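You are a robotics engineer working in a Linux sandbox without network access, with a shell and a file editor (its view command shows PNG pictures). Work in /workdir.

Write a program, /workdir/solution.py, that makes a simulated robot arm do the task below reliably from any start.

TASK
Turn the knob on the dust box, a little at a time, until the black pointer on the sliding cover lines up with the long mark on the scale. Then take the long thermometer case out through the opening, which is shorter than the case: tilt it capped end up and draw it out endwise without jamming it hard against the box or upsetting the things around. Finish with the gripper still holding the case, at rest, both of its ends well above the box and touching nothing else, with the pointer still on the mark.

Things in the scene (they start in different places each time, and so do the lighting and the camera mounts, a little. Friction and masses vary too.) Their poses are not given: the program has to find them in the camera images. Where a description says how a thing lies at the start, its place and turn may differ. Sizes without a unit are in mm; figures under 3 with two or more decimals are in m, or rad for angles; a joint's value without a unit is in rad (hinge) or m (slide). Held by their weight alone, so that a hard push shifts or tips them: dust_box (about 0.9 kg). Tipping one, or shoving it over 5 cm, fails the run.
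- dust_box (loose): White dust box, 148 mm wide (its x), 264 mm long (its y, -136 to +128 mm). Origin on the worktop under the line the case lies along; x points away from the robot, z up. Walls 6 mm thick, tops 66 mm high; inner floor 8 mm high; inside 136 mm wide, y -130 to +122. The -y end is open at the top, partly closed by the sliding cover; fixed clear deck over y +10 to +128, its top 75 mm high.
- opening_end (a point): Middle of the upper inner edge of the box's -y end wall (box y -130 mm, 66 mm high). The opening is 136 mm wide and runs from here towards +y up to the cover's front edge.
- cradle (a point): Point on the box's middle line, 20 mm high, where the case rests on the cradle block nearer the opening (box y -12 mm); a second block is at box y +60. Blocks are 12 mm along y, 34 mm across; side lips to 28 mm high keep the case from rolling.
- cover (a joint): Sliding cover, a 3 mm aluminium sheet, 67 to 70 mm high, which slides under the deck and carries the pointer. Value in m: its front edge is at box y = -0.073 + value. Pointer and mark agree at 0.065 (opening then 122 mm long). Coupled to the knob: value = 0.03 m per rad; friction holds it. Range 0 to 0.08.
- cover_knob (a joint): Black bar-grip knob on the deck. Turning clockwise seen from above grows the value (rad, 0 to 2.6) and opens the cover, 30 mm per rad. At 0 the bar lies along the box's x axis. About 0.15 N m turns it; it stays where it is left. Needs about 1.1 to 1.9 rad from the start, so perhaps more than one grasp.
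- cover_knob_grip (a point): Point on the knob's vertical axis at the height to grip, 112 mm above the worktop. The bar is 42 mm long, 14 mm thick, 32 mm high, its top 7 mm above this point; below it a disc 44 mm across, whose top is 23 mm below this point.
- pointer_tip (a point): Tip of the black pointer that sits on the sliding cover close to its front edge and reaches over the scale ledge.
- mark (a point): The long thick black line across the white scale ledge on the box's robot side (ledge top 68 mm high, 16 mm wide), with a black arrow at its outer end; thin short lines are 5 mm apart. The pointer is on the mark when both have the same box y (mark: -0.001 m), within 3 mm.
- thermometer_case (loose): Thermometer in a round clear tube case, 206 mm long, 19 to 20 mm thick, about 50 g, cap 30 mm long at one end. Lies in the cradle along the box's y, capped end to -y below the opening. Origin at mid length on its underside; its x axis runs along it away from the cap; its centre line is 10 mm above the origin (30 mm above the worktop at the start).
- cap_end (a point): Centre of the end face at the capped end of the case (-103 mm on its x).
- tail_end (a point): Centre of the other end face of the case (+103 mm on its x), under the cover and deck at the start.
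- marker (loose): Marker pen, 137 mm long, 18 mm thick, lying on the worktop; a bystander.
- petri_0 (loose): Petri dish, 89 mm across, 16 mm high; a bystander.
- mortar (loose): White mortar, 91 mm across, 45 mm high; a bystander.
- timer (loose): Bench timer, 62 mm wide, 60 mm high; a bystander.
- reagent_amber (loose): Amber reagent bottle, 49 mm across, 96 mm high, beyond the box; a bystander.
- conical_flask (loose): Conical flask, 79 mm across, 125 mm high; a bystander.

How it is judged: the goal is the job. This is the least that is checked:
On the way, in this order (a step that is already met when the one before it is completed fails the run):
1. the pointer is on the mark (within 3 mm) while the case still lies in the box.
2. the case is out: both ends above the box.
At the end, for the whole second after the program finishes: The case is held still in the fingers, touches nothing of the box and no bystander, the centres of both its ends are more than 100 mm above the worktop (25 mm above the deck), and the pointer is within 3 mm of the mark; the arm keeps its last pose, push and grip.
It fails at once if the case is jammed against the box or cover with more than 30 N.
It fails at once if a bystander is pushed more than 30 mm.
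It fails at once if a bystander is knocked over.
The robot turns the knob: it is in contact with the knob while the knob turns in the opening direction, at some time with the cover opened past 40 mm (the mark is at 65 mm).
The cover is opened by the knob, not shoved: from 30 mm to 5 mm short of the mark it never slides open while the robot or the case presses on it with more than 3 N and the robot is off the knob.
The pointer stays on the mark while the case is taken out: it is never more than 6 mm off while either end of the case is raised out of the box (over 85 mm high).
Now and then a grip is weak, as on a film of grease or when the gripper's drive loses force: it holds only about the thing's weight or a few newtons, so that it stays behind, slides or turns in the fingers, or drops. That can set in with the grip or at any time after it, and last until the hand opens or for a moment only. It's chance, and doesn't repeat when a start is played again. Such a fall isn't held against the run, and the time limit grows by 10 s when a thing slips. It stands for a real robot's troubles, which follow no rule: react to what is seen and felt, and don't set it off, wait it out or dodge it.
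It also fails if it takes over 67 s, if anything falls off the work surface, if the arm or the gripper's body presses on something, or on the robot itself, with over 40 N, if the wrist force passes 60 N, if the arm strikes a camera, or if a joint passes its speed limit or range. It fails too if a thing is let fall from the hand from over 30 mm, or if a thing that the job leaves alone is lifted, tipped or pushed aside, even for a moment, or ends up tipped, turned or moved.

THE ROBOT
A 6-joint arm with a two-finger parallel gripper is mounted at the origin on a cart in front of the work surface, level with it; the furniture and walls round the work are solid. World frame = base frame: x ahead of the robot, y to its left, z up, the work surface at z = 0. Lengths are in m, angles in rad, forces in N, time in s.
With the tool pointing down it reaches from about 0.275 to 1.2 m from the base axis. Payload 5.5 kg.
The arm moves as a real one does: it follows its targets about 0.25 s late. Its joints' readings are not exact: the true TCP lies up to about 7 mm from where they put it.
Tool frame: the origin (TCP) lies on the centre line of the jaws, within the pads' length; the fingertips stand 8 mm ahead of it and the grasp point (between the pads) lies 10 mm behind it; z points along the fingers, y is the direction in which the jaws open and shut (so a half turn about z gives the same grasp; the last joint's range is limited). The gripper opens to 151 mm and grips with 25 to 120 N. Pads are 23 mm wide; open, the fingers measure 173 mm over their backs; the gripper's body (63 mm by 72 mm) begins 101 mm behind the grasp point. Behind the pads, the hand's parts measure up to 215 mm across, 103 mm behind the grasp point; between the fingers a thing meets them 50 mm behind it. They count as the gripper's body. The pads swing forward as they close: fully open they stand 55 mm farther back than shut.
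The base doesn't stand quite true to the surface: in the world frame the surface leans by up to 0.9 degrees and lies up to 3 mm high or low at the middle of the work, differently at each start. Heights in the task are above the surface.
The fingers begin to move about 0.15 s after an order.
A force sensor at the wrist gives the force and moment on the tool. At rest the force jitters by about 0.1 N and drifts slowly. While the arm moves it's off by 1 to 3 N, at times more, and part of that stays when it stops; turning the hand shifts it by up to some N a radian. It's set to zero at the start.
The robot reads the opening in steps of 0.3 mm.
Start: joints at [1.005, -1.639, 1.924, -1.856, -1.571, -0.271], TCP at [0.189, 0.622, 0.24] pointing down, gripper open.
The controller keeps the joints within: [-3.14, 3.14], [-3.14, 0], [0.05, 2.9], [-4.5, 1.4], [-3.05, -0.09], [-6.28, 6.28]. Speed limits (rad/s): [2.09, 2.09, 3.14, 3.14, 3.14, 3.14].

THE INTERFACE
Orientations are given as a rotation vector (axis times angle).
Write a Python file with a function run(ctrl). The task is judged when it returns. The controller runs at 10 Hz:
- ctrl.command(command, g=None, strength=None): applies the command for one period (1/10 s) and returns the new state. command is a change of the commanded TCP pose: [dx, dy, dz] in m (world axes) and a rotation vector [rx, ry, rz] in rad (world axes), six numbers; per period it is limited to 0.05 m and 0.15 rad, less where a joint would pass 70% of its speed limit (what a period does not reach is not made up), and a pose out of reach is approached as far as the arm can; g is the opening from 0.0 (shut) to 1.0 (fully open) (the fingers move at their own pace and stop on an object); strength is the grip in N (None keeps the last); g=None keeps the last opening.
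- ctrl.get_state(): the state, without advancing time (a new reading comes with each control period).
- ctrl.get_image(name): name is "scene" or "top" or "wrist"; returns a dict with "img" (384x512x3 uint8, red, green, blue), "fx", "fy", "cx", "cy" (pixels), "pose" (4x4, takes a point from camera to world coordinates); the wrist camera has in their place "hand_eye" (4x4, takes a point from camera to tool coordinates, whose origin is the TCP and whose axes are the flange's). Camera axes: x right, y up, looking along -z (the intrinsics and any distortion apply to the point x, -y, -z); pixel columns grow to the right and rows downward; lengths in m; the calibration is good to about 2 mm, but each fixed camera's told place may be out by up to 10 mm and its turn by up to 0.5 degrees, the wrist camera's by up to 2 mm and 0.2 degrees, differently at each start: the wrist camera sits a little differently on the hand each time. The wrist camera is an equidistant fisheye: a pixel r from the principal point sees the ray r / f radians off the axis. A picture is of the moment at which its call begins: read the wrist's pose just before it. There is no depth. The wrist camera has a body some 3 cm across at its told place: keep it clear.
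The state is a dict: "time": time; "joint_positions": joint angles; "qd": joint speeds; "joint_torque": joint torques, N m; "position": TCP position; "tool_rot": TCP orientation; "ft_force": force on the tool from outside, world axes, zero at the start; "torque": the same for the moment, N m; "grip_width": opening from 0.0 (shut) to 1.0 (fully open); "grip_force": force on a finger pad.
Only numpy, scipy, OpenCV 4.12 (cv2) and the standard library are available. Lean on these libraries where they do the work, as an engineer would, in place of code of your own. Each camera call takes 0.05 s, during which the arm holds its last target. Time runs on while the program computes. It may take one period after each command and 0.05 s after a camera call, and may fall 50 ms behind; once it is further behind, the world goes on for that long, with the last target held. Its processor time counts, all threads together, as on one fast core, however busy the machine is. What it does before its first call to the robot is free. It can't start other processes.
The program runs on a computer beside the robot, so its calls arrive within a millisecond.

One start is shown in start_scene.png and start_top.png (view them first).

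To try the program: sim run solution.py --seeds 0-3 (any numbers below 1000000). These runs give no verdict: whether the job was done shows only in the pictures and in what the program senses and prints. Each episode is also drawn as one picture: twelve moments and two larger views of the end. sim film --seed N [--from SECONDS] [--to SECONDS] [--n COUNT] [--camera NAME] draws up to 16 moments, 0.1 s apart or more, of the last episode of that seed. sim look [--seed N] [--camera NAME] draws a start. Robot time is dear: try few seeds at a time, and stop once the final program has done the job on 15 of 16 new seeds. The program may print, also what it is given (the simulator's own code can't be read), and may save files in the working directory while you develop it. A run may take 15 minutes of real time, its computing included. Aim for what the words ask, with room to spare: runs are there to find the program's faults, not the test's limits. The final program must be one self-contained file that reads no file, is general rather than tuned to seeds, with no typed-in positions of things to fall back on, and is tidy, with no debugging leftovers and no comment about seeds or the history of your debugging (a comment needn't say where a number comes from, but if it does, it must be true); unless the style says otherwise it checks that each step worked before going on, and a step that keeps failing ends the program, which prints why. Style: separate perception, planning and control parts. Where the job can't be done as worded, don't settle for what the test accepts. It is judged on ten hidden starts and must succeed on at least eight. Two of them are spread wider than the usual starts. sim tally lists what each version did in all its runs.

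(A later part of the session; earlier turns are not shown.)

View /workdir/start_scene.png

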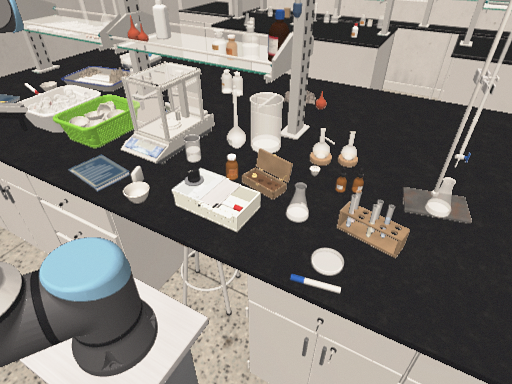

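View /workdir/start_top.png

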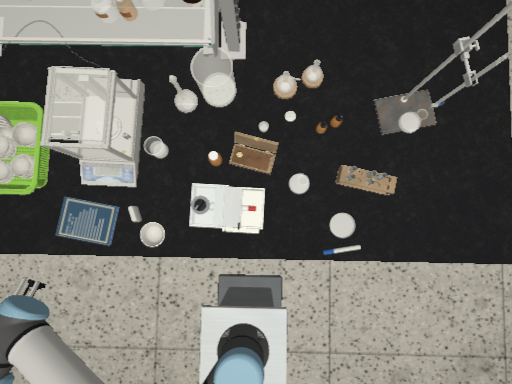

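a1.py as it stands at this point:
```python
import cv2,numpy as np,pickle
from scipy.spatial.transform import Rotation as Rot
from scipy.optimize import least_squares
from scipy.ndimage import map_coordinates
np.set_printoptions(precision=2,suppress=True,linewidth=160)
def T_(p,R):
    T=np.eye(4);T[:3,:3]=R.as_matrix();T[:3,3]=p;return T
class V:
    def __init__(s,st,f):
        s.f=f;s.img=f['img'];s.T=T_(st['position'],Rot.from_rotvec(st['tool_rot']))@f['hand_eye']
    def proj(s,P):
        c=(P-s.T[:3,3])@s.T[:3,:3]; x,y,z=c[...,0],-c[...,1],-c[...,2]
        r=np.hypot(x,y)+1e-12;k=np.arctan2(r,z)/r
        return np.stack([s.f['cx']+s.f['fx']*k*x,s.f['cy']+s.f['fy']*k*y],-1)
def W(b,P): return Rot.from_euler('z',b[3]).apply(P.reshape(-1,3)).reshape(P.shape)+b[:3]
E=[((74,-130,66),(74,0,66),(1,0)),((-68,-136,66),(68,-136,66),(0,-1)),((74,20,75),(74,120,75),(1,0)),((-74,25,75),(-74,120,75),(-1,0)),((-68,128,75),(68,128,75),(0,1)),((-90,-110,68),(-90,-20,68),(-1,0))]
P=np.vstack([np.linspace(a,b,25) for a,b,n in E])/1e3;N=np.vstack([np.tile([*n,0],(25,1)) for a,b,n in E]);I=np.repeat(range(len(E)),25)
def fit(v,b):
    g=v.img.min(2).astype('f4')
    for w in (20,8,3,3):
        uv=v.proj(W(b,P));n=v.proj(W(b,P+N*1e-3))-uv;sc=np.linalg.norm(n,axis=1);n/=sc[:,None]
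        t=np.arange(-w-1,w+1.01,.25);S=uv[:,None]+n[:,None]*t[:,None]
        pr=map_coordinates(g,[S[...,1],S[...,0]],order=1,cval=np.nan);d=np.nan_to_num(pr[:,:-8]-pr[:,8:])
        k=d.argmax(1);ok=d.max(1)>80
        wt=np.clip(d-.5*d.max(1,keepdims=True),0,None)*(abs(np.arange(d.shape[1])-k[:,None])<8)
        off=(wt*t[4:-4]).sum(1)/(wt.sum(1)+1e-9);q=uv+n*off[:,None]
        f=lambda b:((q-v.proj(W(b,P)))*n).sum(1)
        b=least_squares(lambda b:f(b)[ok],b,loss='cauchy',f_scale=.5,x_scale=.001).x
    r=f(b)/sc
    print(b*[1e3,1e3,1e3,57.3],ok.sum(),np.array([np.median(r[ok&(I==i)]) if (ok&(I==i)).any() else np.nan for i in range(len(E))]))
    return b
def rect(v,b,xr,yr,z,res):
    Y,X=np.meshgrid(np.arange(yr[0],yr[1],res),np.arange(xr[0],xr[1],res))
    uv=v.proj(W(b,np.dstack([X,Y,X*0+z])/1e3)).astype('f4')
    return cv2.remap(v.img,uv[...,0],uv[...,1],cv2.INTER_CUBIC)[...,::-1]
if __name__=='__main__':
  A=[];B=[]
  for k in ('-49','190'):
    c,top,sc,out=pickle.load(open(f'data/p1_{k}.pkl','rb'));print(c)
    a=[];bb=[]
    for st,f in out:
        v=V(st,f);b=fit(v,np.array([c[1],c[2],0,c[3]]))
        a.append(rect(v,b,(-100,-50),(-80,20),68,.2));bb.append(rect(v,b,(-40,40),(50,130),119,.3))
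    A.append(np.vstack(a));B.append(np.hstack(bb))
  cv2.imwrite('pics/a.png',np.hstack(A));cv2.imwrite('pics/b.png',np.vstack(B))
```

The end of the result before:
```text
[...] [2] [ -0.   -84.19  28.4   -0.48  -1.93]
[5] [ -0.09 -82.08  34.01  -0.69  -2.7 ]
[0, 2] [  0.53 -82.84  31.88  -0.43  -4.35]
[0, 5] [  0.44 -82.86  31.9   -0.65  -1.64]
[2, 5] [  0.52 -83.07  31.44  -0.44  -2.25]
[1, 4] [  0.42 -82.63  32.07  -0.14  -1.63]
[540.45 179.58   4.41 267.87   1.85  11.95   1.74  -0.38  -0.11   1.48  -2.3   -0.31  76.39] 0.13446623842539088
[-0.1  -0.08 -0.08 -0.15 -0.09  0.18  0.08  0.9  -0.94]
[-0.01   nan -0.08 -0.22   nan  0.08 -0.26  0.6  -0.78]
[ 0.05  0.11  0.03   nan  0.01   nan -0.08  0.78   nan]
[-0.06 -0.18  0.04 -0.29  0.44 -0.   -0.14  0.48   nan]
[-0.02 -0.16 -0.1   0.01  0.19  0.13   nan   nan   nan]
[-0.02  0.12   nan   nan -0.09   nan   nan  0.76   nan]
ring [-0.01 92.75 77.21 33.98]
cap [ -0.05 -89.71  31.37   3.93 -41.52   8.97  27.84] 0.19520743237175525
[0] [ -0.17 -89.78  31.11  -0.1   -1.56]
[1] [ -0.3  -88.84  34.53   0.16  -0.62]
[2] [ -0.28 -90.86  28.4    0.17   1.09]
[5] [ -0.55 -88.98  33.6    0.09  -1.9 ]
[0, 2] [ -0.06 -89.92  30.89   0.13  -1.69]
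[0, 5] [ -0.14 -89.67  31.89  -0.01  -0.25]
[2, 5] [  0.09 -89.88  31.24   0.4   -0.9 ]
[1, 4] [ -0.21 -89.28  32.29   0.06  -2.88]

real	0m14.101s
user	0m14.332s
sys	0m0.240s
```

```bash
cd /workdir; cat > solution.py <<'E'
"""Open the dust box to the mark with its knob, then draw the thermometer case out endwise.

Parts: geometry (shapes of box, case and hand), perception, planning, control, task.
Lengths are in m and angles in rad. Poses are 4x4 matrices; unless a name says otherwise
they are in the box's frame, whose place in the world is measured with the cameras.
"""
from itertools import product
from typing import NamedTuple

import cv2
import numpy as np
from scipy.ndimage import map_coordinates, uniform_filter1d
from scipy.optimize import least_squares
from scipy.spatial.transform import Rotation

MM = 1e-3
DEG = np.pi / 180


class StepFailed(Exception):
    """A step of the job did not work; the message says why."""


# ---------------------------------------------------------------- geometry

MARK_Y = -1 * MM
POINTER_Y_SHUT = -66 * MM
COVER_PER_RAD = 30 * MM
RIM_Z = 75 * MM
KNOB_GRIP_Z = 113 * MM
KNOB_BAR = 14 * MM
RING_RADIUS, RING_Z = 34 * MM, 78 * MM      # the grey ring round the knob
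CASE_LENGTH, CASE_RADIUS, CAP_LENGTH = 206 * MM, 10 * MM, 30 * MM
FULL_OPENING = 151 * MM
READY_OPENING = 38 * MM
GRASP_DEPTH = 10 * MM                       # of the grasp point behind the TCP

# The worktop and the box, cover at the mark: lower and upper corners of each block.
SOLIDS = MM * np.array([
    [[-2000, -2000, -100], [2000, 2000, 0]],    # worktop
    [[-74, -136, 0], [74, 128, 8]],             # floor
    [[-74, -136, 0], [74, -130, 66]],           # end walls
    [[-74, 122, 0], [74, 128, 66]],
    [[-74, -136, 0], [-68, 128, 66]],           # side walls
    [[68, -136, 0], [74, 128, 66]],
    [[-90, -123, 60], [-74, 9, 68]],            # scale ledge
    [[-74, -8, 67], [74, 10, 70]],              # cover
    [[-78, 10, 67], [78, 128, 75]],             # deck
    [[-17, -18, 0], [17, -6, 20]],              # cradle blocks
    [[-17, 54, 0], [17, 66, 20]],
    [[-17, -18, 0], [-11, -6, 28]],             # their lips
    [[11, -18, 0], [17, -6, 28]],
    [[-17, 54, 0], [-11, 66, 28]],
    [[11, 54, 0], [17, 66, 28]],
])

# Upper outer edges of the box: the two ends of each, and its outward normal.
OUTLINE = [
    ((74, -130, 66), (74, -10, 66), (1, 0, 0)),
    ((-68, -136, 66), (68, -136, 66), (0, -1, 0)),
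    ((78, 15, 75), (78, 122, 75), (1, 0, 0)),
    ((-78, 20, 75), (-78, 122, 75), (-1, 0, 0)),
    ((-72, 128, 75), (72, 128, 75), (0, 1, 0)),
    ((-90, -118, 68), (-90, -58, 68), (-1, 0, 0)),
    ((-87, -123, 68), (-78, -123, 68), (0, -1, 0)),
    ((-87, 9, 68), (-82, 9, 68), (0, 1, 0)),
]


def pose(xyz=(0, 0, 0), rotvec=(0, 0, 0)):
    matrix = np.eye(4)
    matrix[:3, :3] = Rotation.from_rotvec(np.array(rotvec, float)).as_matrix()
    matrix[:3, 3] = xyz
    return matrix


def transform(matrix, points):
    return np.asarray(points) @ matrix[:3, :3].T + matrix[:3, 3]


def difference(start, end):
    """Shift and rotation vector that take one pose to another."""
    turn = Rotation.from_matrix(end[:3, :3] @ start[:3, :3].T).as_rotvec()
    return np.r_[end[:3, 3] - start[:3, 3], turn]


def displaced(matrix, change):
    result = pose(rotvec=change[3:6]) @ matrix
    result[:3, 3] = matrix[:3, 3] + change[:3]
    return result


def pointing_down(xyz, azimuth):
    """Tool pose with the fingers down and the camera's side of the hand towards azimuth."""
    return pose(xyz, (0, 0, azimuth)) @ pose(rotvec=(np.pi, 0, 0))


def circle(count):
    angle = np.linspace(0, 2 * np.pi, count, endpoint=False)
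    return np.c_[np.cos(angle), np.sin(angle), np.zeros(count)]


def finger_points(opening):
    """Points on the pads and on the links behind them, in the tool frame."""
    half = opening / 2 / MM
    pads = product((-12, 0, 12), (half, half + 11), np.arange(8, -40, -4))
    links = product((-20, 0, 20), (half + 5, half + 21, half + 38), np.arange(-40, -110, -5))
    side = MM * np.array([*pads, *links])
    return np.vstack([side, side * (1, -1, 1)])


def clearance(points):
    """Least distance from the points to the box and the worktop; negative inside."""
    beyond = np.maximum(SOLIDS[:, 0] - points[:, None], points[:, None] - SOLIDS[:, 1])
    outside = np.linalg.norm(np.maximum(beyond, 0), axis=2)
    return (outside + np.minimum(beyond.max(axis=2), 0)).min()


class Case(NamedTuple):
    """How the case lies: the centre of its tail end and the direction from there to the cap."""
    x: float
    y: float
    z: float
    azimuth: float
    pitch: float

    @classmethod
    def through(cls, point, station, direction):
        """The case whose centre line is at point, station from its tail."""
        return cls(*(point - station * direction), np.arctan2(direction[1], direction[0]),
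                   np.arcsin(direction[2]))

    @property
    def direction(self):
        level = np.cos(self.pitch)
        return np.array([level * np.cos(self.azimuth), level * np.sin(self.azimuth),
                         np.sin(self.pitch)])

    @property
    def frame(self):
        return pose(self[:3], (0, 0, self.azimuth)) @ pose(rotvec=(0, -self.pitch, 0))

    def at(self, station):
        return np.array(self[:3]) + np.multiply.outer(station, self.direction)

    @property
    def tail_in_box(self):
        return abs(self.x) < 68 * MM and -130 * MM < self.y < 122 * MM and self.z < RIM_Z


CAP_STATION = CASE_LENGTH - CAP_LENGTH / 2


def resting(case, station, pitches):
    """The case laid down on whatever is under it, keeping the plan position of one station."""
    stations = np.linspace(0, CASE_LENGTH, 207)
    anchor = case.at(station)
    solids = SOLIDS[(SOLIDS[:, 0, 2] < 66 * MM) | (not case.tail_in_box)]
    options = []
    for pitch in pitches:
        tilted = Case.through(anchor, station, case._replace(pitch=pitch).direction)
        underside = tilted.at(stations) - CASE_RADIUS * tilted.frame[:3, 2]
        plan = underside[:, None, :2]
        over = ((plan > solids[:, 0, :2]) & (plan < solids[:, 1, :2])).all(axis=2)
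        lift = (np.where(over, solids[:, 1, 2], 0).max(axis=1) - underside[:, 2]).max()
        options.append(tilted._replace(z=tilted.z + lift))
    return min(options, key=lambda option: option.at(CASE_LENGTH / 2)[2])


# -------------------------------------------------------------- perception

class View:
    """A picture and the pose of its camera, in whatever frame its points are given."""

    def __init__(self, shot, camera):
        self.shot, self.camera = shot, camera
        self.image = shot["img"]
        self.fisheye = "hand_eye" in shot
        self.focal = np.array([shot["fx"], shot["fy"]])
        self.centre = np.array([shot["cx"], shot["cy"]])

    def within(self, frame):
        """The same view, for points given in the frame with this pose."""
        return View(self.shot, np.linalg.inv(frame) @ self.camera)

    def project(self, points):
        local = (points - self.camera[:3, 3]) @ self.camera[:3, :3] * (1, -1, -1)
        side, depth = local[..., :2], local[..., 2:]
        if self.fisheye:
            radius = np.linalg.norm(side, axis=-1, keepdims=True) + 1e-12
            return self.centre + self.focal * side * np.arctan2(radius, depth) / radius
        return self.centre + self.focal * side / depth

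    def on_plane(self, pixel, z):
        """Where the ray of a pixel meets the level z."""
        side = (np.asarray(pixel) - self.centre) / self.focal
        if self.fisheye:
            angle = np.linalg.norm(side) + 1e-12
            side = side * np.tan(angle) / angle
        ray = self.camera[:3, :3] @ (side[0], -side[1], -1)
        return self.camera[:3, 3] + ray * (z - self.camera[2, 3]) / ray[2]

    def sample(self, pixels):
        """Whiteness (the weakest colour channel) at the pixels; 0 outside the picture."""
        return map_coordinates(self.image.min(axis=2).astype(np.float32),
                               [pixels[..., 1], pixels[..., 0]], order=1)

    def plan(self, xs, ys, z):
        """Whiteness on a level grid, indexed [x, y]."""
        grid = np.stack(np.meshgrid(xs, ys, [z], indexing="ij"), axis=-1)[:, :, 0]
        return self.sample(self.project(grid))

    def shows(self, pixels):
        """Which pixels are in the picture and not covered by the hand."""
        inside = ((pixels > 4) & (pixels < np.array(self.image.shape[1::-1]) - 5)).all(axis=-1)
        if not self.fisheye:
            return inside
        column, row = np.moveaxis(pixels - self.centre, -1, 0)
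        return inside & ~((row > -8) & (np.abs(column) < 100 + 0.25 * row))


def match_box(view, xs, ys, yaws):
    """Rough box pose, by matching its white plan shape over the given places and turns."""
    step = xs[1] - xs[0]
    reach = int(165 * MM / step)
    offsets = step * np.arange(-reach, reach + 1)
    plan = view.plan(xs[0] + step * np.arange(-reach, len(xs) + reach),
                     ys[0] + step * np.arange(-reach, len(ys) + reach), 70 * MM)
    u, v = np.meshgrid(offsets / MM, offsets / MM, indexing="ij")
    best = (-1.0, None)
    for yaw in yaws:
        x, y = u * np.cos(yaw) + v * np.sin(yaw), v * np.cos(yaw) - u * np.sin(yaw)
        shape = (np.abs(x) < np.where(y > 0, 78, 74)) & (y > -136) & (y < 128)
        shape |= (x > -90) & (x < 0) & (y > -123) & (y < 9)
        shape &= np.hypot(x, y - 92) > 25
        scores = cv2.matchTemplate(plan, shape.astype(np.float32), cv2.TM_CCOEFF_NORMED)
        _, score, _, (j, i) = cv2.minMaxLoc(scores)
        if score > best[0]:
            best = (score, pose((xs[i], ys[j], 0), (0, 0, yaw)))
    if best[0] < 0.6:
        raise StepFailed(f"the box was not found (best match {best[0]:.2f})")
    return best[1]


def find_edges(view, points, normals, reach, contrast):
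    """Bright-to-dark steps along the normals: pixels, image normals and which were found."""
    pixels = view.project(points)
    across = view.project(points + MM * normals) - pixels
    across /= np.linalg.norm(across, axis=1, keepdims=True)
    steps = np.arange(-reach - 1, reach + 1.01, 0.25)
    profile = view.sample(pixels[:, None] + across[:, None] * steps[:, None])
    drop, steps = profile[:, :-8] - profile[:, 8:], steps[4:-4]
    peak = drop.max(axis=1, keepdims=True)
    near = np.abs(steps - steps[drop.argmax(axis=1), None]) < 2
    weight = near * np.maximum(drop - 0.3 * peak, 0) + 1e-9
    edges = pixels + across * (weight @ steps / weight.sum(axis=1))[:, None]
    return edges, across, (peak[:, 0] > contrast) & view.shows(pixels)


def outline_samples():
    points, normals = [], []
    for start, end, normal in OUTLINE:
        count = int(np.linalg.norm(np.subtract(end, start)) / 5) + 2
        points.append(MM * np.linspace(start, end, count))
        normals.append(np.tile(normal, (count, 1)))
    return np.vstack(points), np.vstack(normals)


def fit_box(views, box, box_spread, mount_spread):
    """Refine the box's world pose, and the camera's seat on the hand, on the box's outline.

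    The spreads say how far each may be out (shift and turn). Returns the pose and the
    correction to the camera pose.
    """
    points, normals = outline_samples()
    spread = np.r_[box_spread, mount_spread, 0.3]   # the last: how far white bleeds, in pixels

    def placed(scaled):
        change = scaled * spread
        frame, mount = displaced(box, change[:6]), pose(change[6:9], change[9:12])
        return frame, mount, [View(v.shot, v.camera @ mount).within(frame) for v in views]

    def misses(scaled, found):
        return np.concatenate([
            ((edges - view.project(points)) * across).sum(axis=1)[ok] - scaled[12] * spread[12]
            for view, (edges, across, ok) in zip(placed(scaled)[2], found)])

    scaled = np.zeros(13)
    for reach in (7, 3):
        found = []
        for view in placed(scaled)[2]:
            edges, across, ok = find_edges(view, points, normals, reach, 70)
            on_silhouette = ((view.camera[:3, 3] - points) * normals).sum(axis=1) < 0
            found.append((edges, across, ok & on_silhouette))
        scaled = least_squares(lambda s: np.r_[misses(s, found), 0.3 * s], scaled,
                               loss="soft_l1", f_scale=0.3, ftol=1e-4).x
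    if (np.abs(misses(scaled, found)) < 0.7).sum() < 35 * len(views):
        raise StepFailed("the box's outline does not fit the wrist picture")
    return placed(scaled)[:2]


def find_knob(view):
    """The knob's axis (x, y): the dark patch on the deck, refined on the ring round it."""
    xs, ys = MM * np.arange(-60, 61), MM * np.arange(20, 121)
    plan = view.plan(xs, ys, 89 * MM)
    i, j = np.unravel_index(cv2.blur(plan, (35, 35)).argmin(), plan.shape)
    centre, rays = np.array([xs[i], ys[j]]), circle(60)

    def ring(xy):
        return np.r_[xy, RING_Z] + RING_RADIUS * rays

    for reach in (6, 2):
        edges, across, ok = find_edges(view, ring(centre), -rays, reach, 15)
        ok &= view.sample(edges + 2 * across) > 0.55 * np.median(plan)
        if ok.sum() < 20:
            raise StepFailed("the knob was not found on the deck")
        centre = least_squares(
            lambda xy: ((edges - view.project(ring(xy))) * across).sum(axis=1)[ok],
            centre, loss="cauchy", f_scale=0.5, x_scale=MM).x
    return centre


def find_dark_line(view, x_range, y_range, z, width):
    """Box y of a dark line of about this width that runs along x over a white ground."""
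    step = 0.25 * MM
    ys = np.arange(y_range[0] - 2 * width, y_range[1] + 2 * width, step)
    profile = view.plan(np.linspace(*x_range, 9), ys, z).mean(axis=0)
    smooth = uniform_filter1d(profile, max(int(0.4 * width / step), 1))
    side = int(0.85 * width / step)
    depth = np.minimum(smooth[:-2 * side], smooth[2 * side:]) - smooth[side:-side]
    if depth.max() < 20:
        raise StepFailed("the pointer or the mark cannot be seen")
    span = slice(depth.argmax(), depth.argmax() + 2 * side + 1)
    weight = np.maximum(smooth[depth.argmax() + side] + 0.8 * depth.max() - profile[span], 0)
    return weight @ ys[span] / weight.sum()


def find_pointer(view, x_range=(-77 * MM, -69 * MM)):
    return find_dark_line(view, x_range, (POINTER_Y_SHUT, 14 * MM), 71 * MM, 8 * MM)


def pointer_gap(view):
    """How far the pointer is short of the mark."""
    mark = find_dark_line(view, (-88 * MM, -85 * MM), (MARK_Y - MM, MARK_Y + MM), 68 * MM, 4 * MM)
    return mark - find_pointer(view)


CAP_DIRECTIONS = circle(24)[:, :2]


class Blob(NamedTuple):
    """A red patch: its middle and how far it reaches in each of CAP_DIRECTIONS, in pixels."""
    centre: np.ndarray
    extent: np.ndarray
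    area: int


def red_blobs(view, least_area):
    """The red patches in a picture, largest first."""
    red, green, blue = cv2.split(view.image.astype(np.float32))
    redness = red - green - 1.5 * np.abs(green - blue)
    _, labels, stats, centres = cv2.connectedComponentsWithStats((redness > 40).astype(np.uint8))
    blobs = []
    for label in 1 + np.flatnonzero(stats[1:, 4] >= least_area):
        x, y, width, height, area = stats[label]
        corner = np.maximum((x - 3, y - 3), 0)
        window = np.s_[corner[1]:y + height + 3, corner[0]:x + width + 3]
        own = (labels[window] == label).astype(np.uint8)
        patch = redness[window] * cv2.dilate(own, np.ones((5, 5)))
        fine = cv2.resize(patch, None, fx=4, fy=4) > np.median(patch[own > 0]) / 2
        pixels = (np.argwhere(fine)[:, ::-1] + 0.5) / 4 - 0.5 + corner
        blobs.append(Blob(centres[label], (pixels @ CAP_DIRECTIONS.T).max(axis=0), area))
    return sorted(blobs, key=lambda blob: -blob.area)


def cap_misses(view, blob, middle, direction):
    """How far a red patch's outline is from that of a cap in this pose, in pixels."""
    sideways = np.cross(direction, view.camera[:3, 3] - middle)
    sideways /= np.linalg.norm(sideways)
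    rim = circle(36)
    rim = CASE_RADIUS * (np.outer(rim[:, 0], np.cross(sideways, direction))
                         + np.outer(rim[:, 1], sideways))
    half = direction * CAP_LENGTH / 2
    facing = np.r_[0:10, 27:36]                 # the tube hides the rest of the inner rim
    points = np.vstack([middle + half + rim, middle - half + rim[facing]])
    bleed = 0.8                                 # the red patch is this much smaller than the cap
    return (view.project(points) @ CAP_DIRECTIONS.T).max(axis=0) - bleed - blob.extent


def tube_contrast(views, case):
    """How much the picture changes across the sides of the tube, were the case to lie so."""
    line = case.at(CASE_LENGTH - CAP_LENGTH - MM * np.arange(5, 50, 3))
    total = 0.0
    for view in views:
        sideways = np.cross(case.direction, view.camera[:3, 3] - line[0])
        sideways /= np.linalg.norm(sideways)
        for sign in (1, -1):
            strip = line[:, None] + sign * MM * np.arange(3, 14)[:, None] * sideways
            total += np.ptp(np.median(view.sample(view.project(strip)), axis=0))
    return total


def find_case(views, near):
    """The case lying at rest, from two or more views of the cap, which is roughly at near."""
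    blobs = []
    for view in views:
        options = red_blobs(view, 80)
        if not options:
            raise StepFailed("the red cap cannot be seen")
        blobs.append(min(options, key=lambda b: np.linalg.norm(b.centre - view.project(near))))

    def lying(p):
        return Case.through(p[:3], CAP_STATION, Case(0, 0, 0, *p[3:]).direction)

    def fit(start):
        return least_squares(
            lambda p: np.concatenate([cap_misses(view, blob, p[:3], lying(p).direction)
                                      for view, blob in zip(views, blobs)]),
            start, x_scale=[MM] * 3 + [0.05] * 2, loss="soft_l1", f_scale=0.5, ftol=1e-3)

    best = min((fit(np.r_[near, azimuth, 0]) for azimuth in (-0.5 * np.pi, 0.0)),
               key=lambda result: result.cost).x
    flipped = np.r_[best[:3], best[3] + np.pi, -best[4]]
    result = fit(max((best, flipped), key=lambda p: tube_contrast(views, lying(p))))
    if np.median(np.abs(result.fun)) > 1.0:
        raise StepFailed("the red patch does not have the cap's shape")
    seen = lying(result.x)
    rested = resting(seen, CAP_STATION, np.round(seen.pitch / DEG + np.arange(-8, 8, 0.25)
                                                 - seen.pitch / DEG % 1, 2) * DEG)
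    return rested if abs(rested.at(CAP_STATION)[2] - result.x[2]) < 5 * MM else seen


def find_held_case(view, last):
    """The case between the pads, in the tool frame: (cap's middle, direction), or None."""
    blobs = red_blobs(view, 200)
    if not blobs:
        return None

    def placed(p):
        return np.array([p[0], p[1], p[2]]), np.array([np.cos(p[3]), 0, np.sin(p[3])])

    def misses(p):
        middle, direction = placed(p)
        off_pads = np.cross(middle + (0, 0, GRASP_DEPTH), direction)[1]
        return np.r_[cap_misses(view, blobs[0], middle, direction), off_pads / (8 * MM)]

    start = np.r_[last[0], np.arctan2(last[1][2], last[1][0])]
    return placed(least_squares(misses, start, x_scale=[MM] * 3 + [0.05], loss="soft_l1",
                                f_scale=0.5, ftol=1e-3).x)


class Eyes:
    """The cameras, and the running estimate of where the box is."""

    BOX_UNKNOWN = np.array([20 * MM] * 3 + [0.7 * DEG] * 2 + [5 * DEG])
    BOX_SHIFTED = np.array([5 * MM] * 2 + [0.5 * MM] + [0.03 * DEG] * 2 + [2 * DEG])
    MOUNT_UNKNOWN = np.array([1.5 * MM] * 3 + [0.15 * DEG] * 3)
    MOUNT_KNOWN = np.zeros(6)

    def __init__(self, ctrl):
        self.ctrl = ctrl
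        self.mount = np.eye(4)
        self.box = match_box(self.fixed("top"), np.arange(0.3, 0.85, 4 * MM),
                             np.arange(-0.45, 0.45, 4 * MM), DEG * np.arange(-60, 61, 3))

    def fixed(self, name):
        shot = self.ctrl.get_image(name)
        return View(shot, shot["pose"])

    def in_hand(self):
        """A wrist view in the tool frame."""
        shot = self.ctrl.get_image("wrist")
        return View(shot, shot["hand_eye"] @ self.mount)

    def wrist(self):
        """A wrist view in the world frame."""
        state = self.ctrl.get_state()
        return self.in_hand().within(np.linalg.inv(pose(state["position"], state["tool_rot"])))

    def survey(self):
        """Find the box in a wrist view of all of it; returns that view, in the world frame."""
        view = self.wrist()
        offsets = MM * np.arange(-36, 37, 2)
        self.box = self.box @ match_box(view.within(self.box), offsets, offsets,
                                        DEG * np.arange(-8, 8.1))
        self.box, _ = fit_box([view], self.box, self.BOX_UNKNOWN, self.MOUNT_KNOWN)
        return view

    def calibrate(self, views):
        """Correct the camera's seat, from views of the unmoved box with the hand turned."""
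        self.box, correction = fit_box(views, self.box, self.BOX_UNKNOWN, self.MOUNT_UNKNOWN)
        self.mount = self.mount @ correction
        return [View(v.shot, v.camera @ correction).within(self.box) for v in views]

    def look(self):
        """A wrist view in the box's frame, following the box if it has shifted."""
        view = self.wrist()
        self.box, _ = fit_box([view], self.box, self.BOX_SHIFTED, self.MOUNT_KNOWN)
        return view.within(self.box)

    def pointer_from_afar(self):
        """The pointer's y as the scene camera sees it: biased, but good for telling a change."""
        return find_pointer(self.fixed("scene").within(self.box), (-74 * MM, -58 * MM))


# ---------------------------------------------------------------- planning

TRAVEL_Z = 160 * MM
OUT_Z = 145 * MM            # height of the case's lower end at the finish
ENDWISE = -np.pi / 2        # azimuth from tail to cap when the case lies along the box

# The way out as tail y, tail z (mm) and pitch (degrees). The first leg is the line that passes
# midway between the far cradle block, the cover's edge and the end wall.
WAY_OUT = np.array([
    (115, 23.6, 13), (50, 38.6, 13), (40, 32, 18.5), (22, 33, 21), (-8, 43, 23),
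    (-28, 48, 33), (-42, 65, 45), (-45, OUT_Z / MM, 55),
]) * (MM, MM, DEG)


def camera_over(x, y, z, azimuth):
    """Tool pose, TCP at height z, that puts the wrist camera over a point."""
    offset = 84 * MM
    return pointing_down((x - offset * np.cos(azimuth), y - offset * np.sin(azimuth), z), azimuth)


def knob_grasp(knob, gap):
    """Tool pose on the knob's bar, whose angle follows from the pointer's place."""
    angle = (MARK_Y - gap - POINTER_Y_SHUT) / COVER_PER_RAD
    return pointing_down((*knob, KNOB_GRIP_Z - GRASP_DEPTH), -angle)


def backed_off(tool, distance):
    return tool @ pose((0, 0, -distance))


def case_grasp(case):
    """Tool pose on the case, as near its middle as the fingers have room for."""
    fingers = finger_points(READY_OPENING)
    best_lean = case.pitch + (15 * DEG if case.tail_in_box and case.pitch < 10 * DEG else 0)
    options = product(MM * np.arange(103, 160, 4), DEG * np.array([0, -12, 12]),
                      DEG * np.array([0, -12, 12, -24, 24, -36, 36]))
    fallback = (1.5 * MM, None)
    for station, lean, roll in sorted(options, key=lambda o: o[0] + 0.1 * (abs(o[1]) + abs(o[2]))):
        tool = (case.frame @ pose((station, 0, 0), (0, best_lean + lean, 0))
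                @ pose(rotvec=(np.pi + roll, 0, 0)))
        spare = transform(tool, fingers)[:, 2].min() - (8 * MM if case.tail_in_box else 0)
        tool = backed_off(tool, np.clip(5 * MM - spare, -5 * MM, 3 * MM))
        points = transform(tool, fingers)
        room = min(clearance(points), clearance(points + (0, 0, 4 * MM)) - 2 * MM)
        if room > 4 * MM:
            return tool
        fallback = max(fallback, (room, tool), key=lambda option: option[0])
    if fallback[1] is None:
        raise StepFailed("the case lies where the fingers cannot get round it")
    return fallback[1]


def way_out(case):
    """Poses of the case from where it lies to well above the box."""
    if not case.tail_in_box:
        lowest = min(case.z, case.at(CASE_LENGTH)[2])
        return [case, case._replace(z=case.z + max(OUT_Z - lowest, 0))]
    ys, zs, pitches = WAY_OUT[::-1].T
    start_y = max(case.y, WAY_OUT[-3, 0])
    legs = [(case.y, np.interp(start_y, ys, zs), np.interp(start_y, ys, pitches))]
    legs += [leg for leg in WAY_OUT if leg[0] < start_y]
    path = [case]
    for y, z, pitch in legs:
        path.append(Case(case.x, y, z, case.azimuth, pitch))
    return path


def way_down(case, grip):
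    """Poses that lay a slipping case down, tail first, in the box; grip is the tool in its frame."""
    path = [case]
    if not case.tail_in_box or case.y < -27 * MM:
        case = case._replace(x=0, y=-40 * MM)
        path += [case, case._replace(z=25 * MM)]
        case = path[-1]._replace(y=-27 * MM)
    rest = resting(case, 0, DEG * np.arange(-5, 40, 0.5))
    fingers = transform(grip, finger_points(READY_OPENING))
    options = [rest._replace(z=rest.z + 3 * MM, pitch=rest.pitch + extra)
               for extra in DEG * np.arange(0, 9)]
    roomy = (option for option in options if clearance(transform(option.frame, fingers)) > 3 * MM)
    return path + [next(roomy, options[-1])]


def carry(path, grip, fast=True):
    """Tool poses, one per period, that take the held case along a path; slow among the walls."""
    poses = []
    for start, end in zip(path, path[1:]):
        change = difference(start.frame @ grip, end.frame @ grip)
        roomy = fast and (start.y < 45 * MM or not start.tail_in_box)
        stride = 9 * MM if roomy else 4 * MM
        count = int(max(np.linalg.norm(change[:3]) / stride, np.linalg.norm(change[3:]) / 0.04)) + 1
        poses += [Case(*between).frame @ grip for between in np.linspace(start, end, count + 1)[1:]]
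    return poses


def glide(start, end, speed, turn_speed):
    """Tool poses, one per period, on a straight line with a soft start and stop."""
    change = difference(start, end)
    seconds = 1.5 * max(np.linalg.norm(change[:3]) / speed, np.linalg.norm(change[3:]) / turn_speed)
    share = np.linspace(0, 1, int(10 * seconds) + 3)[1:]
    return [displaced(start, change * s * s * (3 - 2 * s)) for s in share]


# ----------------------------------------------------------------- control

class Arm:
    """Moves the tool through poses in the world frame and works the gripper."""

    FORCE_LIMIT = 9.0

    def __init__(self, ctrl):
        self.ctrl = ctrl
        self.target = self.tool

    @property
    def tool(self):
        state = self.ctrl.get_state()
        return pose(state["position"], state["tool_rot"])

    @property
    def force(self):
        return np.array(self.ctrl.get_state()["ft_force"])

    @property
    def opening(self):
        return self.ctrl.get_state()["grip_width"] * FULL_OPENING

    def step(self, target):
        self.ctrl.command(difference(self.target, target))
        self.target = target

    def settle(self, within=MM):
        """Wait until the arm has caught up with its target."""
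        for _ in range(10):
            lag = difference(self.tool, self.target)
            if np.linalg.norm(lag[:3]) + 0.15 * np.linalg.norm(lag[3:]) < within:
                return
            self.step(self.target)
        self.target = self.tool

    def follow(self, poses, interrupt=lambda: False):
        """Go through the poses. Stops, and returns False, on a hard touch or an interrupt."""
        unloaded = self.force
        for target in poses:
            self.step(target)
            if np.linalg.norm(self.force - unloaded) > self.FORCE_LIMIT or interrupt():
                for back in glide(self.target, self.tool, 0.4, 1.2):
                    self.step(back)
                return False
        return True

    def move(self, goal, speed=0.35, turn_speed=1.3, within=MM):
        if not self.follow(glide(self.target, goal, speed, turn_speed)):
            raise StepFailed("the hand ran into something")
        self.settle(within)

    def set_opening(self, opening, strength=None):
        self.ctrl.command(np.zeros(6), opening / FULL_OPENING, strength)

    def grip(self, opening, strength=None):
        """Open or close the fingers, wait until they stop and return the opening."""
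        self.set_opening(opening, strength)
        readings = [self.opening]
        while len(readings) < 5 or (np.ptp(readings[-3:]) > 0.4 * MM and len(readings) < 25):
            self.step(self.target)
            readings.append(self.opening)
        return self.opening


# -------------------------------------------------------------------- task

class Job:
    """The steps of the job, each checked before the next."""

    KNOB_STEP = 0.4
    ON_MARK = 1.2 * MM
    ATTEMPTS = 4

    def __init__(self, ctrl):
        self.arm = Arm(ctrl)
        self.eyes = Eyes(ctrl)
        self.knob = self.gap = None

    @property
    def tool(self):
        return np.linalg.inv(self.eyes.box) @ self.arm.tool

    def move(self, tool, **options):
        self.arm.move(self.eyes.box @ tool, **options)

    def follow(self, poses, interrupt=lambda: False):
        return self.arm.follow([self.eyes.box @ tool for tool in poses], interrupt)

    def let_go(self):
        """Open the fingers and rise clear of the box."""
        self.arm.grip(READY_OPENING)
        tool = self.tool
        if tool[2, 3] < TRAVEL_Z:
            self.move(backed_off(tool, (TRAVEL_Z - tool[2, 3]) / -tool[2, 2]), speed=0.25,
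                      within=10 * MM)

    def retry(self, name, step):
        for _ in range(self.ATTEMPTS):
            try:
                return step()
            except StepFailed as failure:
                reason = failure
                print(f"{name}: {reason}")
        raise StepFailed(f"{name} keeps failing: {reason}")

    def find_box(self):
        self.arm.set_opening(READY_OPENING)
        self.move(camera_over(0, 0, 265 * MM, np.pi / 2), speed=0.5)
        first = self.eyes.survey()
        self.knob = find_knob(first.within(self.eyes.box))
        self.gap = pointer_gap(first.within(self.eyes.box))
        self.move(backed_off(knob_grasp(self.knob, self.gap), 50 * MM))
        first, second = self.eyes.calibrate([first, self.eyes.wrist()])
        self.knob, self.gap = find_knob(first), pointer_gap(second)

    def turn_knob(self):
        """Grip the knob and turn it in small steps, reading the pointer after each."""
        grasp = knob_grasp(self.knob, self.gap)
        self.move(backed_off(grasp, 50 * MM), within=3 * MM)
        self.move(grasp, speed=0.12)
        try:
            if abs(self.arm.grip(0, 40) - KNOB_BAR) > 5 * MM:
                raise StepFailed("the fingers did not close on the knob's bar")
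            for _ in range(10):
                if abs(self.gap) < 0.5 * MM:
                    break
                turn = np.clip(self.gap / COVER_PER_RAD, -self.KNOB_STEP, self.KNOB_STEP)
                expected = self.gap - turn * COVER_PER_RAD
                self.arm.move(self.arm.target @ pose(rotvec=(0, 0, turn)), turn_speed=1.0)
                self.gap = pointer_gap(self.eyes.look())
                if abs(self.gap - expected) > 5 * MM:
                    raise StepFailed("the knob slipped in the fingers")
        finally:
            self.let_go()
            self.gap = pointer_gap(self.eyes.look())
        if abs(self.gap) > self.ON_MARK:
            raise StepFailed(f"the pointer is {self.gap / MM:.1f} mm short of the mark")

    def spot_cap(self, view):
        """Roughly where the cap is: in this wrist view, or else in the top camera's."""
        for source, least_area in ((view, 80), (self.eyes.fixed("top").within(self.eyes.box), 12)):
            places = [source.on_plane(blob.centre, 40 * MM) for blob in red_blobs(source, least_area)]
            places = [place for place in places if np.linalg.norm(place[:2]) < 0.45]
            if places:
                return min(places, key=np.linalg.norm)
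        raise StepFailed("the red cap cannot be seen")

    def locate_case(self):
        """Check the pointer and find the case from two places."""
        self.move(camera_over(0, -30 * MM, TRAVEL_Z, ENDWISE))
        first = self.eyes.look()
        self.gap = pointer_gap(first)
        if abs(self.gap) > 2 * MM:
            self.retry("turning the knob", self.turn_knob)
            raise StepFailed("the pointer had to be put back on the mark")
        cap = self.spot_cap(first)
        if not first.shows(first.project(cap + (0, -30 * MM, 0))) or abs(cap[0]) > 0.1:
            self.move(camera_over(cap[0], cap[1] + 40 * MM, TRAVEL_Z + 30 * MM, ENDWISE))
            first = self.eyes.wrist().within(self.eyes.box)
        self.move(camera_over(cap[0], cap[1] - 50 * MM, TRAVEL_Z, ENDWISE))
        return find_case([first, self.eyes.wrist().within(self.eyes.box)], cap)

    def grasp_case(self, case):
        grasp = case_grasp(case)
        self.move(backed_off(grasp, (110 * MM - min(grasp[2, 3], 70 * MM))), within=5 * MM)
        self.move(backed_off(grasp, 12 * MM), speed=0.15, within=5 * MM)
        self.move(grasp, speed=0.04, within=0.5 * MM)
        if abs(self.arm.grip(0, 60) - 2 * CASE_RADIUS) > 5 * MM:
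            raise StepFailed("the fingers did not close on the case")

    def take_case(self):
        """One try at finding, gripping and drawing out the case; the hand is free if it fails."""
        case = self.locate_case()
        try:
            self.grasp_case(case)
            hold = Hold(self.eyes, self.arm, self.tool, case)
            done = self.follow(carry(way_out(hold.case(self.tool)), hold.grip(self.tool)),
                               hold.slipped)
            if not (done and self.stays_still(hold)):
                self.recover(hold)
        except StepFailed:
            self.let_go()
            raise

    def stays_still(self, hold):
        self.arm.settle()
        return self.arm.follow([self.arm.target] * 3, hold.slipped)

    def recover(self, hold):
        """After a slip or a hard touch: finish if the case is clear and firm, else lay it down."""
        for _ in range(3):
            hold.update()
            case = hold.case(self.tool)
            print(f"the case slipped or touched; its tail is {case.z / MM:.0f} mm high")
            if case.z < RIM_Z:
                break
            if (self.follow(carry(way_out(case), hold.grip(self.tool)), hold.slipped)
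                    and self.stays_still(hold)):
                return
        hold.update()
        grip = hold.grip(self.tool)
        self.follow(carry(way_down(hold.case(self.tool), grip), grip, fast=False),
                    lambda: not hold.between_pads)
        self.arm.settle()
        raise StepFailed("the case was laid down to be gripped afresh")

    def run(self):
        self.find_box()
        self.retry("turning the knob", self.turn_knob)
        before = self.eyes.pointer_from_afar()
        self.retry("taking the case", self.take_case)
        drift = self.eyes.pointer_from_afar() - before
        if abs(self.gap - drift) > 3 * MM:
            raise StepFailed("the case is out, but the pointer or the box seems to have shifted")
        print(f"done: case out and held, pointer {abs(self.gap) / MM:.1f} mm from the mark", drift)


class Hold:
    """Keeps track of how the case sits in the fingers."""

    def __init__(self, eyes, arm, tool, case):
        self.eyes, self.arm = eyes, arm
        to_tool = np.linalg.inv(tool)
        direction = to_tool[:3, :3] @ case.direction * (1, 0, 1)    # the pads have squared it
        self.seat = (transform(to_tool, case.at(CAP_STATION)) * (1, 0, 1),
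                     direction / np.linalg.norm(direction))
        self.outline = self.cap_outline(eyes.in_hand())

    @staticmethod
    def cap_outline(view):
        blobs = red_blobs(view, 200)
        return blobs[0].extent if blobs else np.full(len(CAP_DIRECTIONS), np.nan)

    @property
    def between_pads(self):
        return abs(self.arm.opening - 2 * CASE_RADIUS) < 6 * MM

    def slipped(self):
        change = np.abs(self.cap_outline(self.eyes.in_hand()) - self.outline).max()
        return not (self.between_pads and change < 3.0)

    def update(self):
        view = self.eyes.in_hand()
        seat = find_held_case(view, self.seat) if self.between_pads else None
        if seat is None:
            raise StepFailed("the case dropped out of the fingers")
        self.seat, self.outline = seat, self.cap_outline(view)

    def case(self, tool):
        middle, direction = self.seat
        return Case.through(transform(tool, middle * (1, 0, 1)), CAP_STATION,
                            tool[:3, :3] @ direction)

    def grip(self, tool):
        """The tool's pose in the case's frame."""
        return np.linalg.inv(self.case(tool).frame) @ tool


def run(ctrl):
    try:
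        Job(ctrl).run()
    except StepFailed as failure:
        print(f"stopped: {failure}")
E
cat > devwrap.py <<'E'

# ---- dev harness
import pickle, os, time as _t
_run = run
class Rec:
    def __init__(s,c): s.c=c; s.log=[]; s.imgs=[]
    def get_state(s): return s.c.get_state()
    def command(s,*a,**k):
        r=s.c.command(*a,**k); s.log.append(r); return r
    def get_image(s,n):
        st=s.c.get_state(); r=s.c.get_image(n); s.imgs.append((n,st,r)); return r
REC=None
def _fmt(r):
    if isinstance(r,Case): return 'Case '+str(np.round(np.array(r)*[1e3,1e3,1e3,57.3,57.3],1))
    if isinstance(r,np.ndarray) and r.shape==(4,4): return 'T '+str(np.round(r[:3,3]*1e3,1))+str(np.round(Rotation.from_matrix(r[:3,:3]).as_euler('xyz',degrees=True),2))
    if isinstance(r,(tuple,list)): return ' | '.join(_fmt(x) for x in r)
    if r is None: return 'None'
    return str(np.round(np.array(r)*1e3,2))
def _trace(name):
    f=globals()[name]
    def g(*a,**k):
        r=f(*a,**k); print('  %.1f %s %s'%(REC.get_state()['time'],name,_fmt(r))); return r
    globals()[name]=g
for _n in TRACE: _trace(_n)
def run(ctrl):
    global REC
    np.set_printoptions(suppress=True,linewidth=200)
    REC=Rec(ctrl)
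    try: _run(REC)
    finally:
        n='data/r_%d.pkl'%(_t.time()*10%1e6); pickle.dump((REC.log,REC.imgs),open(n,'wb')); print(n)
E
cat > mk.sh <<'E'
(cat solution.py; echo "TRACE='$1'.split()"; cat devwrap.py; [ -n "$2" ] && cat $2) > dev.py; true
E
cat > t1.py <<'E'
from solution import *
import pickle,time
np.set_printoptions(precision=2,suppress=True,linewidth=160)
for k in ('-49','190'):
    c,top,sc,out=pickle.load(open(f'data/p1_{k}.pkl','rb'))
    t=time.time();box=match_box(View(top,top['pose']),np.arange(0.3, 0.85, 4 * MM),np.arange(-0.45, 0.45, 4 * MM), DEG * np.arange(-60, 61, 3));print(time.time()-t)
    vs=[View(f,pose(s['position'],s['tool_rot'])@f['hand_eye']) for s,f in out]
    o=MM*np.arange(-36,37,2);t=time.time();box=box@match_box(vs[0].within(box),o,o,DEG*np.arange(-8,8.1));print(time.time()-t,box[:3,3]*1e3)
    t=time.time();box,m=fit_box(vs,box,Eyes.BOX_UNKNOWN,Eyes.MOUNT_UNKNOWN);print(time.time()-t,box[:3,3]*1e3,difference(np.eye(4),m)*1e3)
    vs=[View(v.shot,v.camera@m) for v in vs]
    for v in vs:
        t=time.time();b,_=fit_box([v],box,Eyes.BOX_SHIFTED,Eyes.MOUNT_KNOWN);t=time.time()-t;w=v.within(b)
        def tr(f):
            try: return f(w)*1e3
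            except StepFailed as e: return e
        print(round(t,3),difference(box,b)*1e3,tr(find_knob),tr(find_pointer),tr(pointer_gap))
    print('afar',find_pointer(View(sc,sc['pose']).within(box),(-.074,-.058)))
    for idx in ((0,2),(0,5),(1,4),(0,1)):
        t=time.time();c=find_case([vs[i].within(box) for i in idx],np.array([0,-.09,.04]));print(time.time()-t,np.array(c)*[1e3,1e3,1e3,57.3,57.3])
    t=time.time();g=case_grasp(c);print(time.time()-t,g[:3,3]*1e3,g[:3,2])
    grip=np.linalg.inv(c.frame)@g;ps=carry(way_out(c),grip)
    S=np.array([[s,.0095*np.cos(a),.0095*np.sin(a)] for s in np.linspace(0,.206,207) for a in np.arange(8)*np.pi/4])
    print(len(ps),np.array([clearance(transform(p@np.linalg.inv(grip),S)) for p in ps])*1e3,np.array([clearance(transform(p,finger_points(.02))) for p in ps])*1e3)
E
python3 t1.py
```

```text
0.14727163314819336
0.07842063903808594 [527.33 -45.58   0.  ]
0.4305546283721924 [525.59 -51.94   4.5 ] [-0.28  0.58 -1.63  1.15 -3.52 -0.26]
0.09 [-0.13 -0.22  0.08 -0.01  0.03 -0.65] the knob was not found on the deck -45.75968605930118 44.92428903652902
0.055 [-0.01 -0.28  0.25 -0.05  0.   -1.07] the knob was not found on the deck -45.61376268779007 44.68723759524557
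0.1 [ 0.16 -0.06  0.7   0.   -0.03 -0.09] the knob was not found on the deck 21.818316006992042 the pointer or the mark cannot be seen
0.08 [ 0.13  0.21  0.36 -0.09 -0.   -0.74] the knob was not found on the deck -45.985675929424026 44.622488441240364
0.074 [-0.05  0.1   0.31 -0.03 -0.04 -0.76] [ 0.02 92.17] -46.000282573372374 44.65344953504639
0.097 [-0.22 -0.04  0.44  0.   -0.02  0.39] the knob was not found on the deck -45.82956717150779 44.73907007490007
afar -0.04670169452865212
0.4162118434906006 [   4.76 -273.62   49.05   91.32   -5.64]
0.2798159122467041 [   1.55 -274.44   31.64   90.34   -0.19]
0.26873254776000977 [   2.18 -272.67    0.47   90.5     8.92]
0.3064117431640625 [ -0.51 107.63  30.55 -89.7   -0.25]
0.10791444778442383 [  0.27 -38.07  25.07] [-0.    0.26 -0.97]
54 [ 1.42  1.95  2.48  3.03  3.52  3.99  3.99  3.99  3.98  3.96  3.94  3.92  3.89  3.87  3.85  3.83  3.81  3.79  3.81  4.03  4.32  4.32  4.32  6.09  7.21  8.47
  9.8   8.88  8.67  8.34  7.89  9.59 10.61 11.7  13.76 16.25 18.48 18.85 19.8  21.25 23.11 25.19 27.34 28.85 31.94 36.21 41.28 46.79 52.53 58.25 64.24 70.22
 76.4  82.72] [  6.64   6.76   7.06   8.43  10.53  13.01  15.7   15.76  19.55  23.37  26.36  29.58  32.95  36.44  38.35  39.12  39.89  40.66  40.07  36.26  32.48  28.66
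  24.82  22.44  19.97  17.67  10.37   8.17  11.88  14.17  16.67  19.85  25.2   30.55  35.94  41.31  46.62  53.38  60.06  66.65  73.16  79.57  85.88  94.65
 103.42 112.18 120.94 129.7  138.43 147.14 155.83 164.49 173.13 181.74]
0.10179686546325684
0.08647298812866211 [542.32 182.41   0.  ]
0.33253026008605957 [540.65 179.64   3.86] [ 1.94 -0.3  -0.12  1.65 -1.72  0.06]
0.056 [ 0.01 -0.22  0.09 -0.06 -0.01 -0.8 ] the knob was not found on the deck -45.48303572535231 44.60879324516811
0.049 [ 0.02 -0.05  0.18 -0.11 -0.04 -0.63] the knob was not found on the deck -45.41239530236268 44.61611625271841
0.054 [ 0.1  -0.01  0.25 -0.02 -0.01  0.39] [ 0.11 92.33] 22.57089098804423 -23.538082564754724
0.065 [ 0.    0.24  0.43 -0.05 -0.03 -0.16] [ 0.14 92.38] -45.533973038752976 44.53810757193708
0.067 [-0.05  0.09  0.13  0.04 -0.04 -0.34] the knob was not found on the deck -45.57484308409818 44.74274491559436
0.069 [-0.31 -0.18  0.08  0.01 -0.06  0.62] the knob was not found on the deck -45.35707630264869 44.55341712247366
afar -0.04672864080467409
0.20797371864318848 [  2.24  96.48  71.37 -90.73 -12.54]
0.2290637493133545 [ -3.17 101.07  32.59 -89.06  -1.25]
0.37252283096313477 [ -3.9   97.52  70.1  -88.86 -11.63]
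0.4040718078613281 [ -1.   100.5   30.   -89.71   0.  ]
0.07920670509338379 [ -0.27 -41.21  25.17] [-0.    0.26 -0.97]
52 [ 1.11  1.68  2.28  2.84  3.39  3.46  3.46  3.46  3.44  3.42  3.4   3.38  3.36  3.34  3.33  3.31  3.33  3.57  4.    4.32  4.32  6.09  7.21  8.47  9.8   8.68
  8.47  8.13  7.67  9.41 10.45 11.55 13.64 16.25 18.48 18.85 19.8  21.25 23.11 25.19 27.34 28.85 31.94 36.21 41.28 46.79 52.53 58.25 64.24 70.22 76.4  82.72] [  9.8    9.91  10.19  11.3   13.07  15.27  17.74  18.98  22.86  25.97  29.19  32.58  36.09  38.3   39.07  39.85  40.63  40.26  36.4   32.58  28.74  26.35
  23.86  21.51  13.58   8.32  10.35  12.96  16.33  18.33  23.55  28.71  33.81  38.93  44.03  50.74  57.35  63.88  70.32  76.67  82.92  91.69 100.45 109.21
 117.95 126.66 135.36 144.03 152.67 161.3  169.91 178.51]
```

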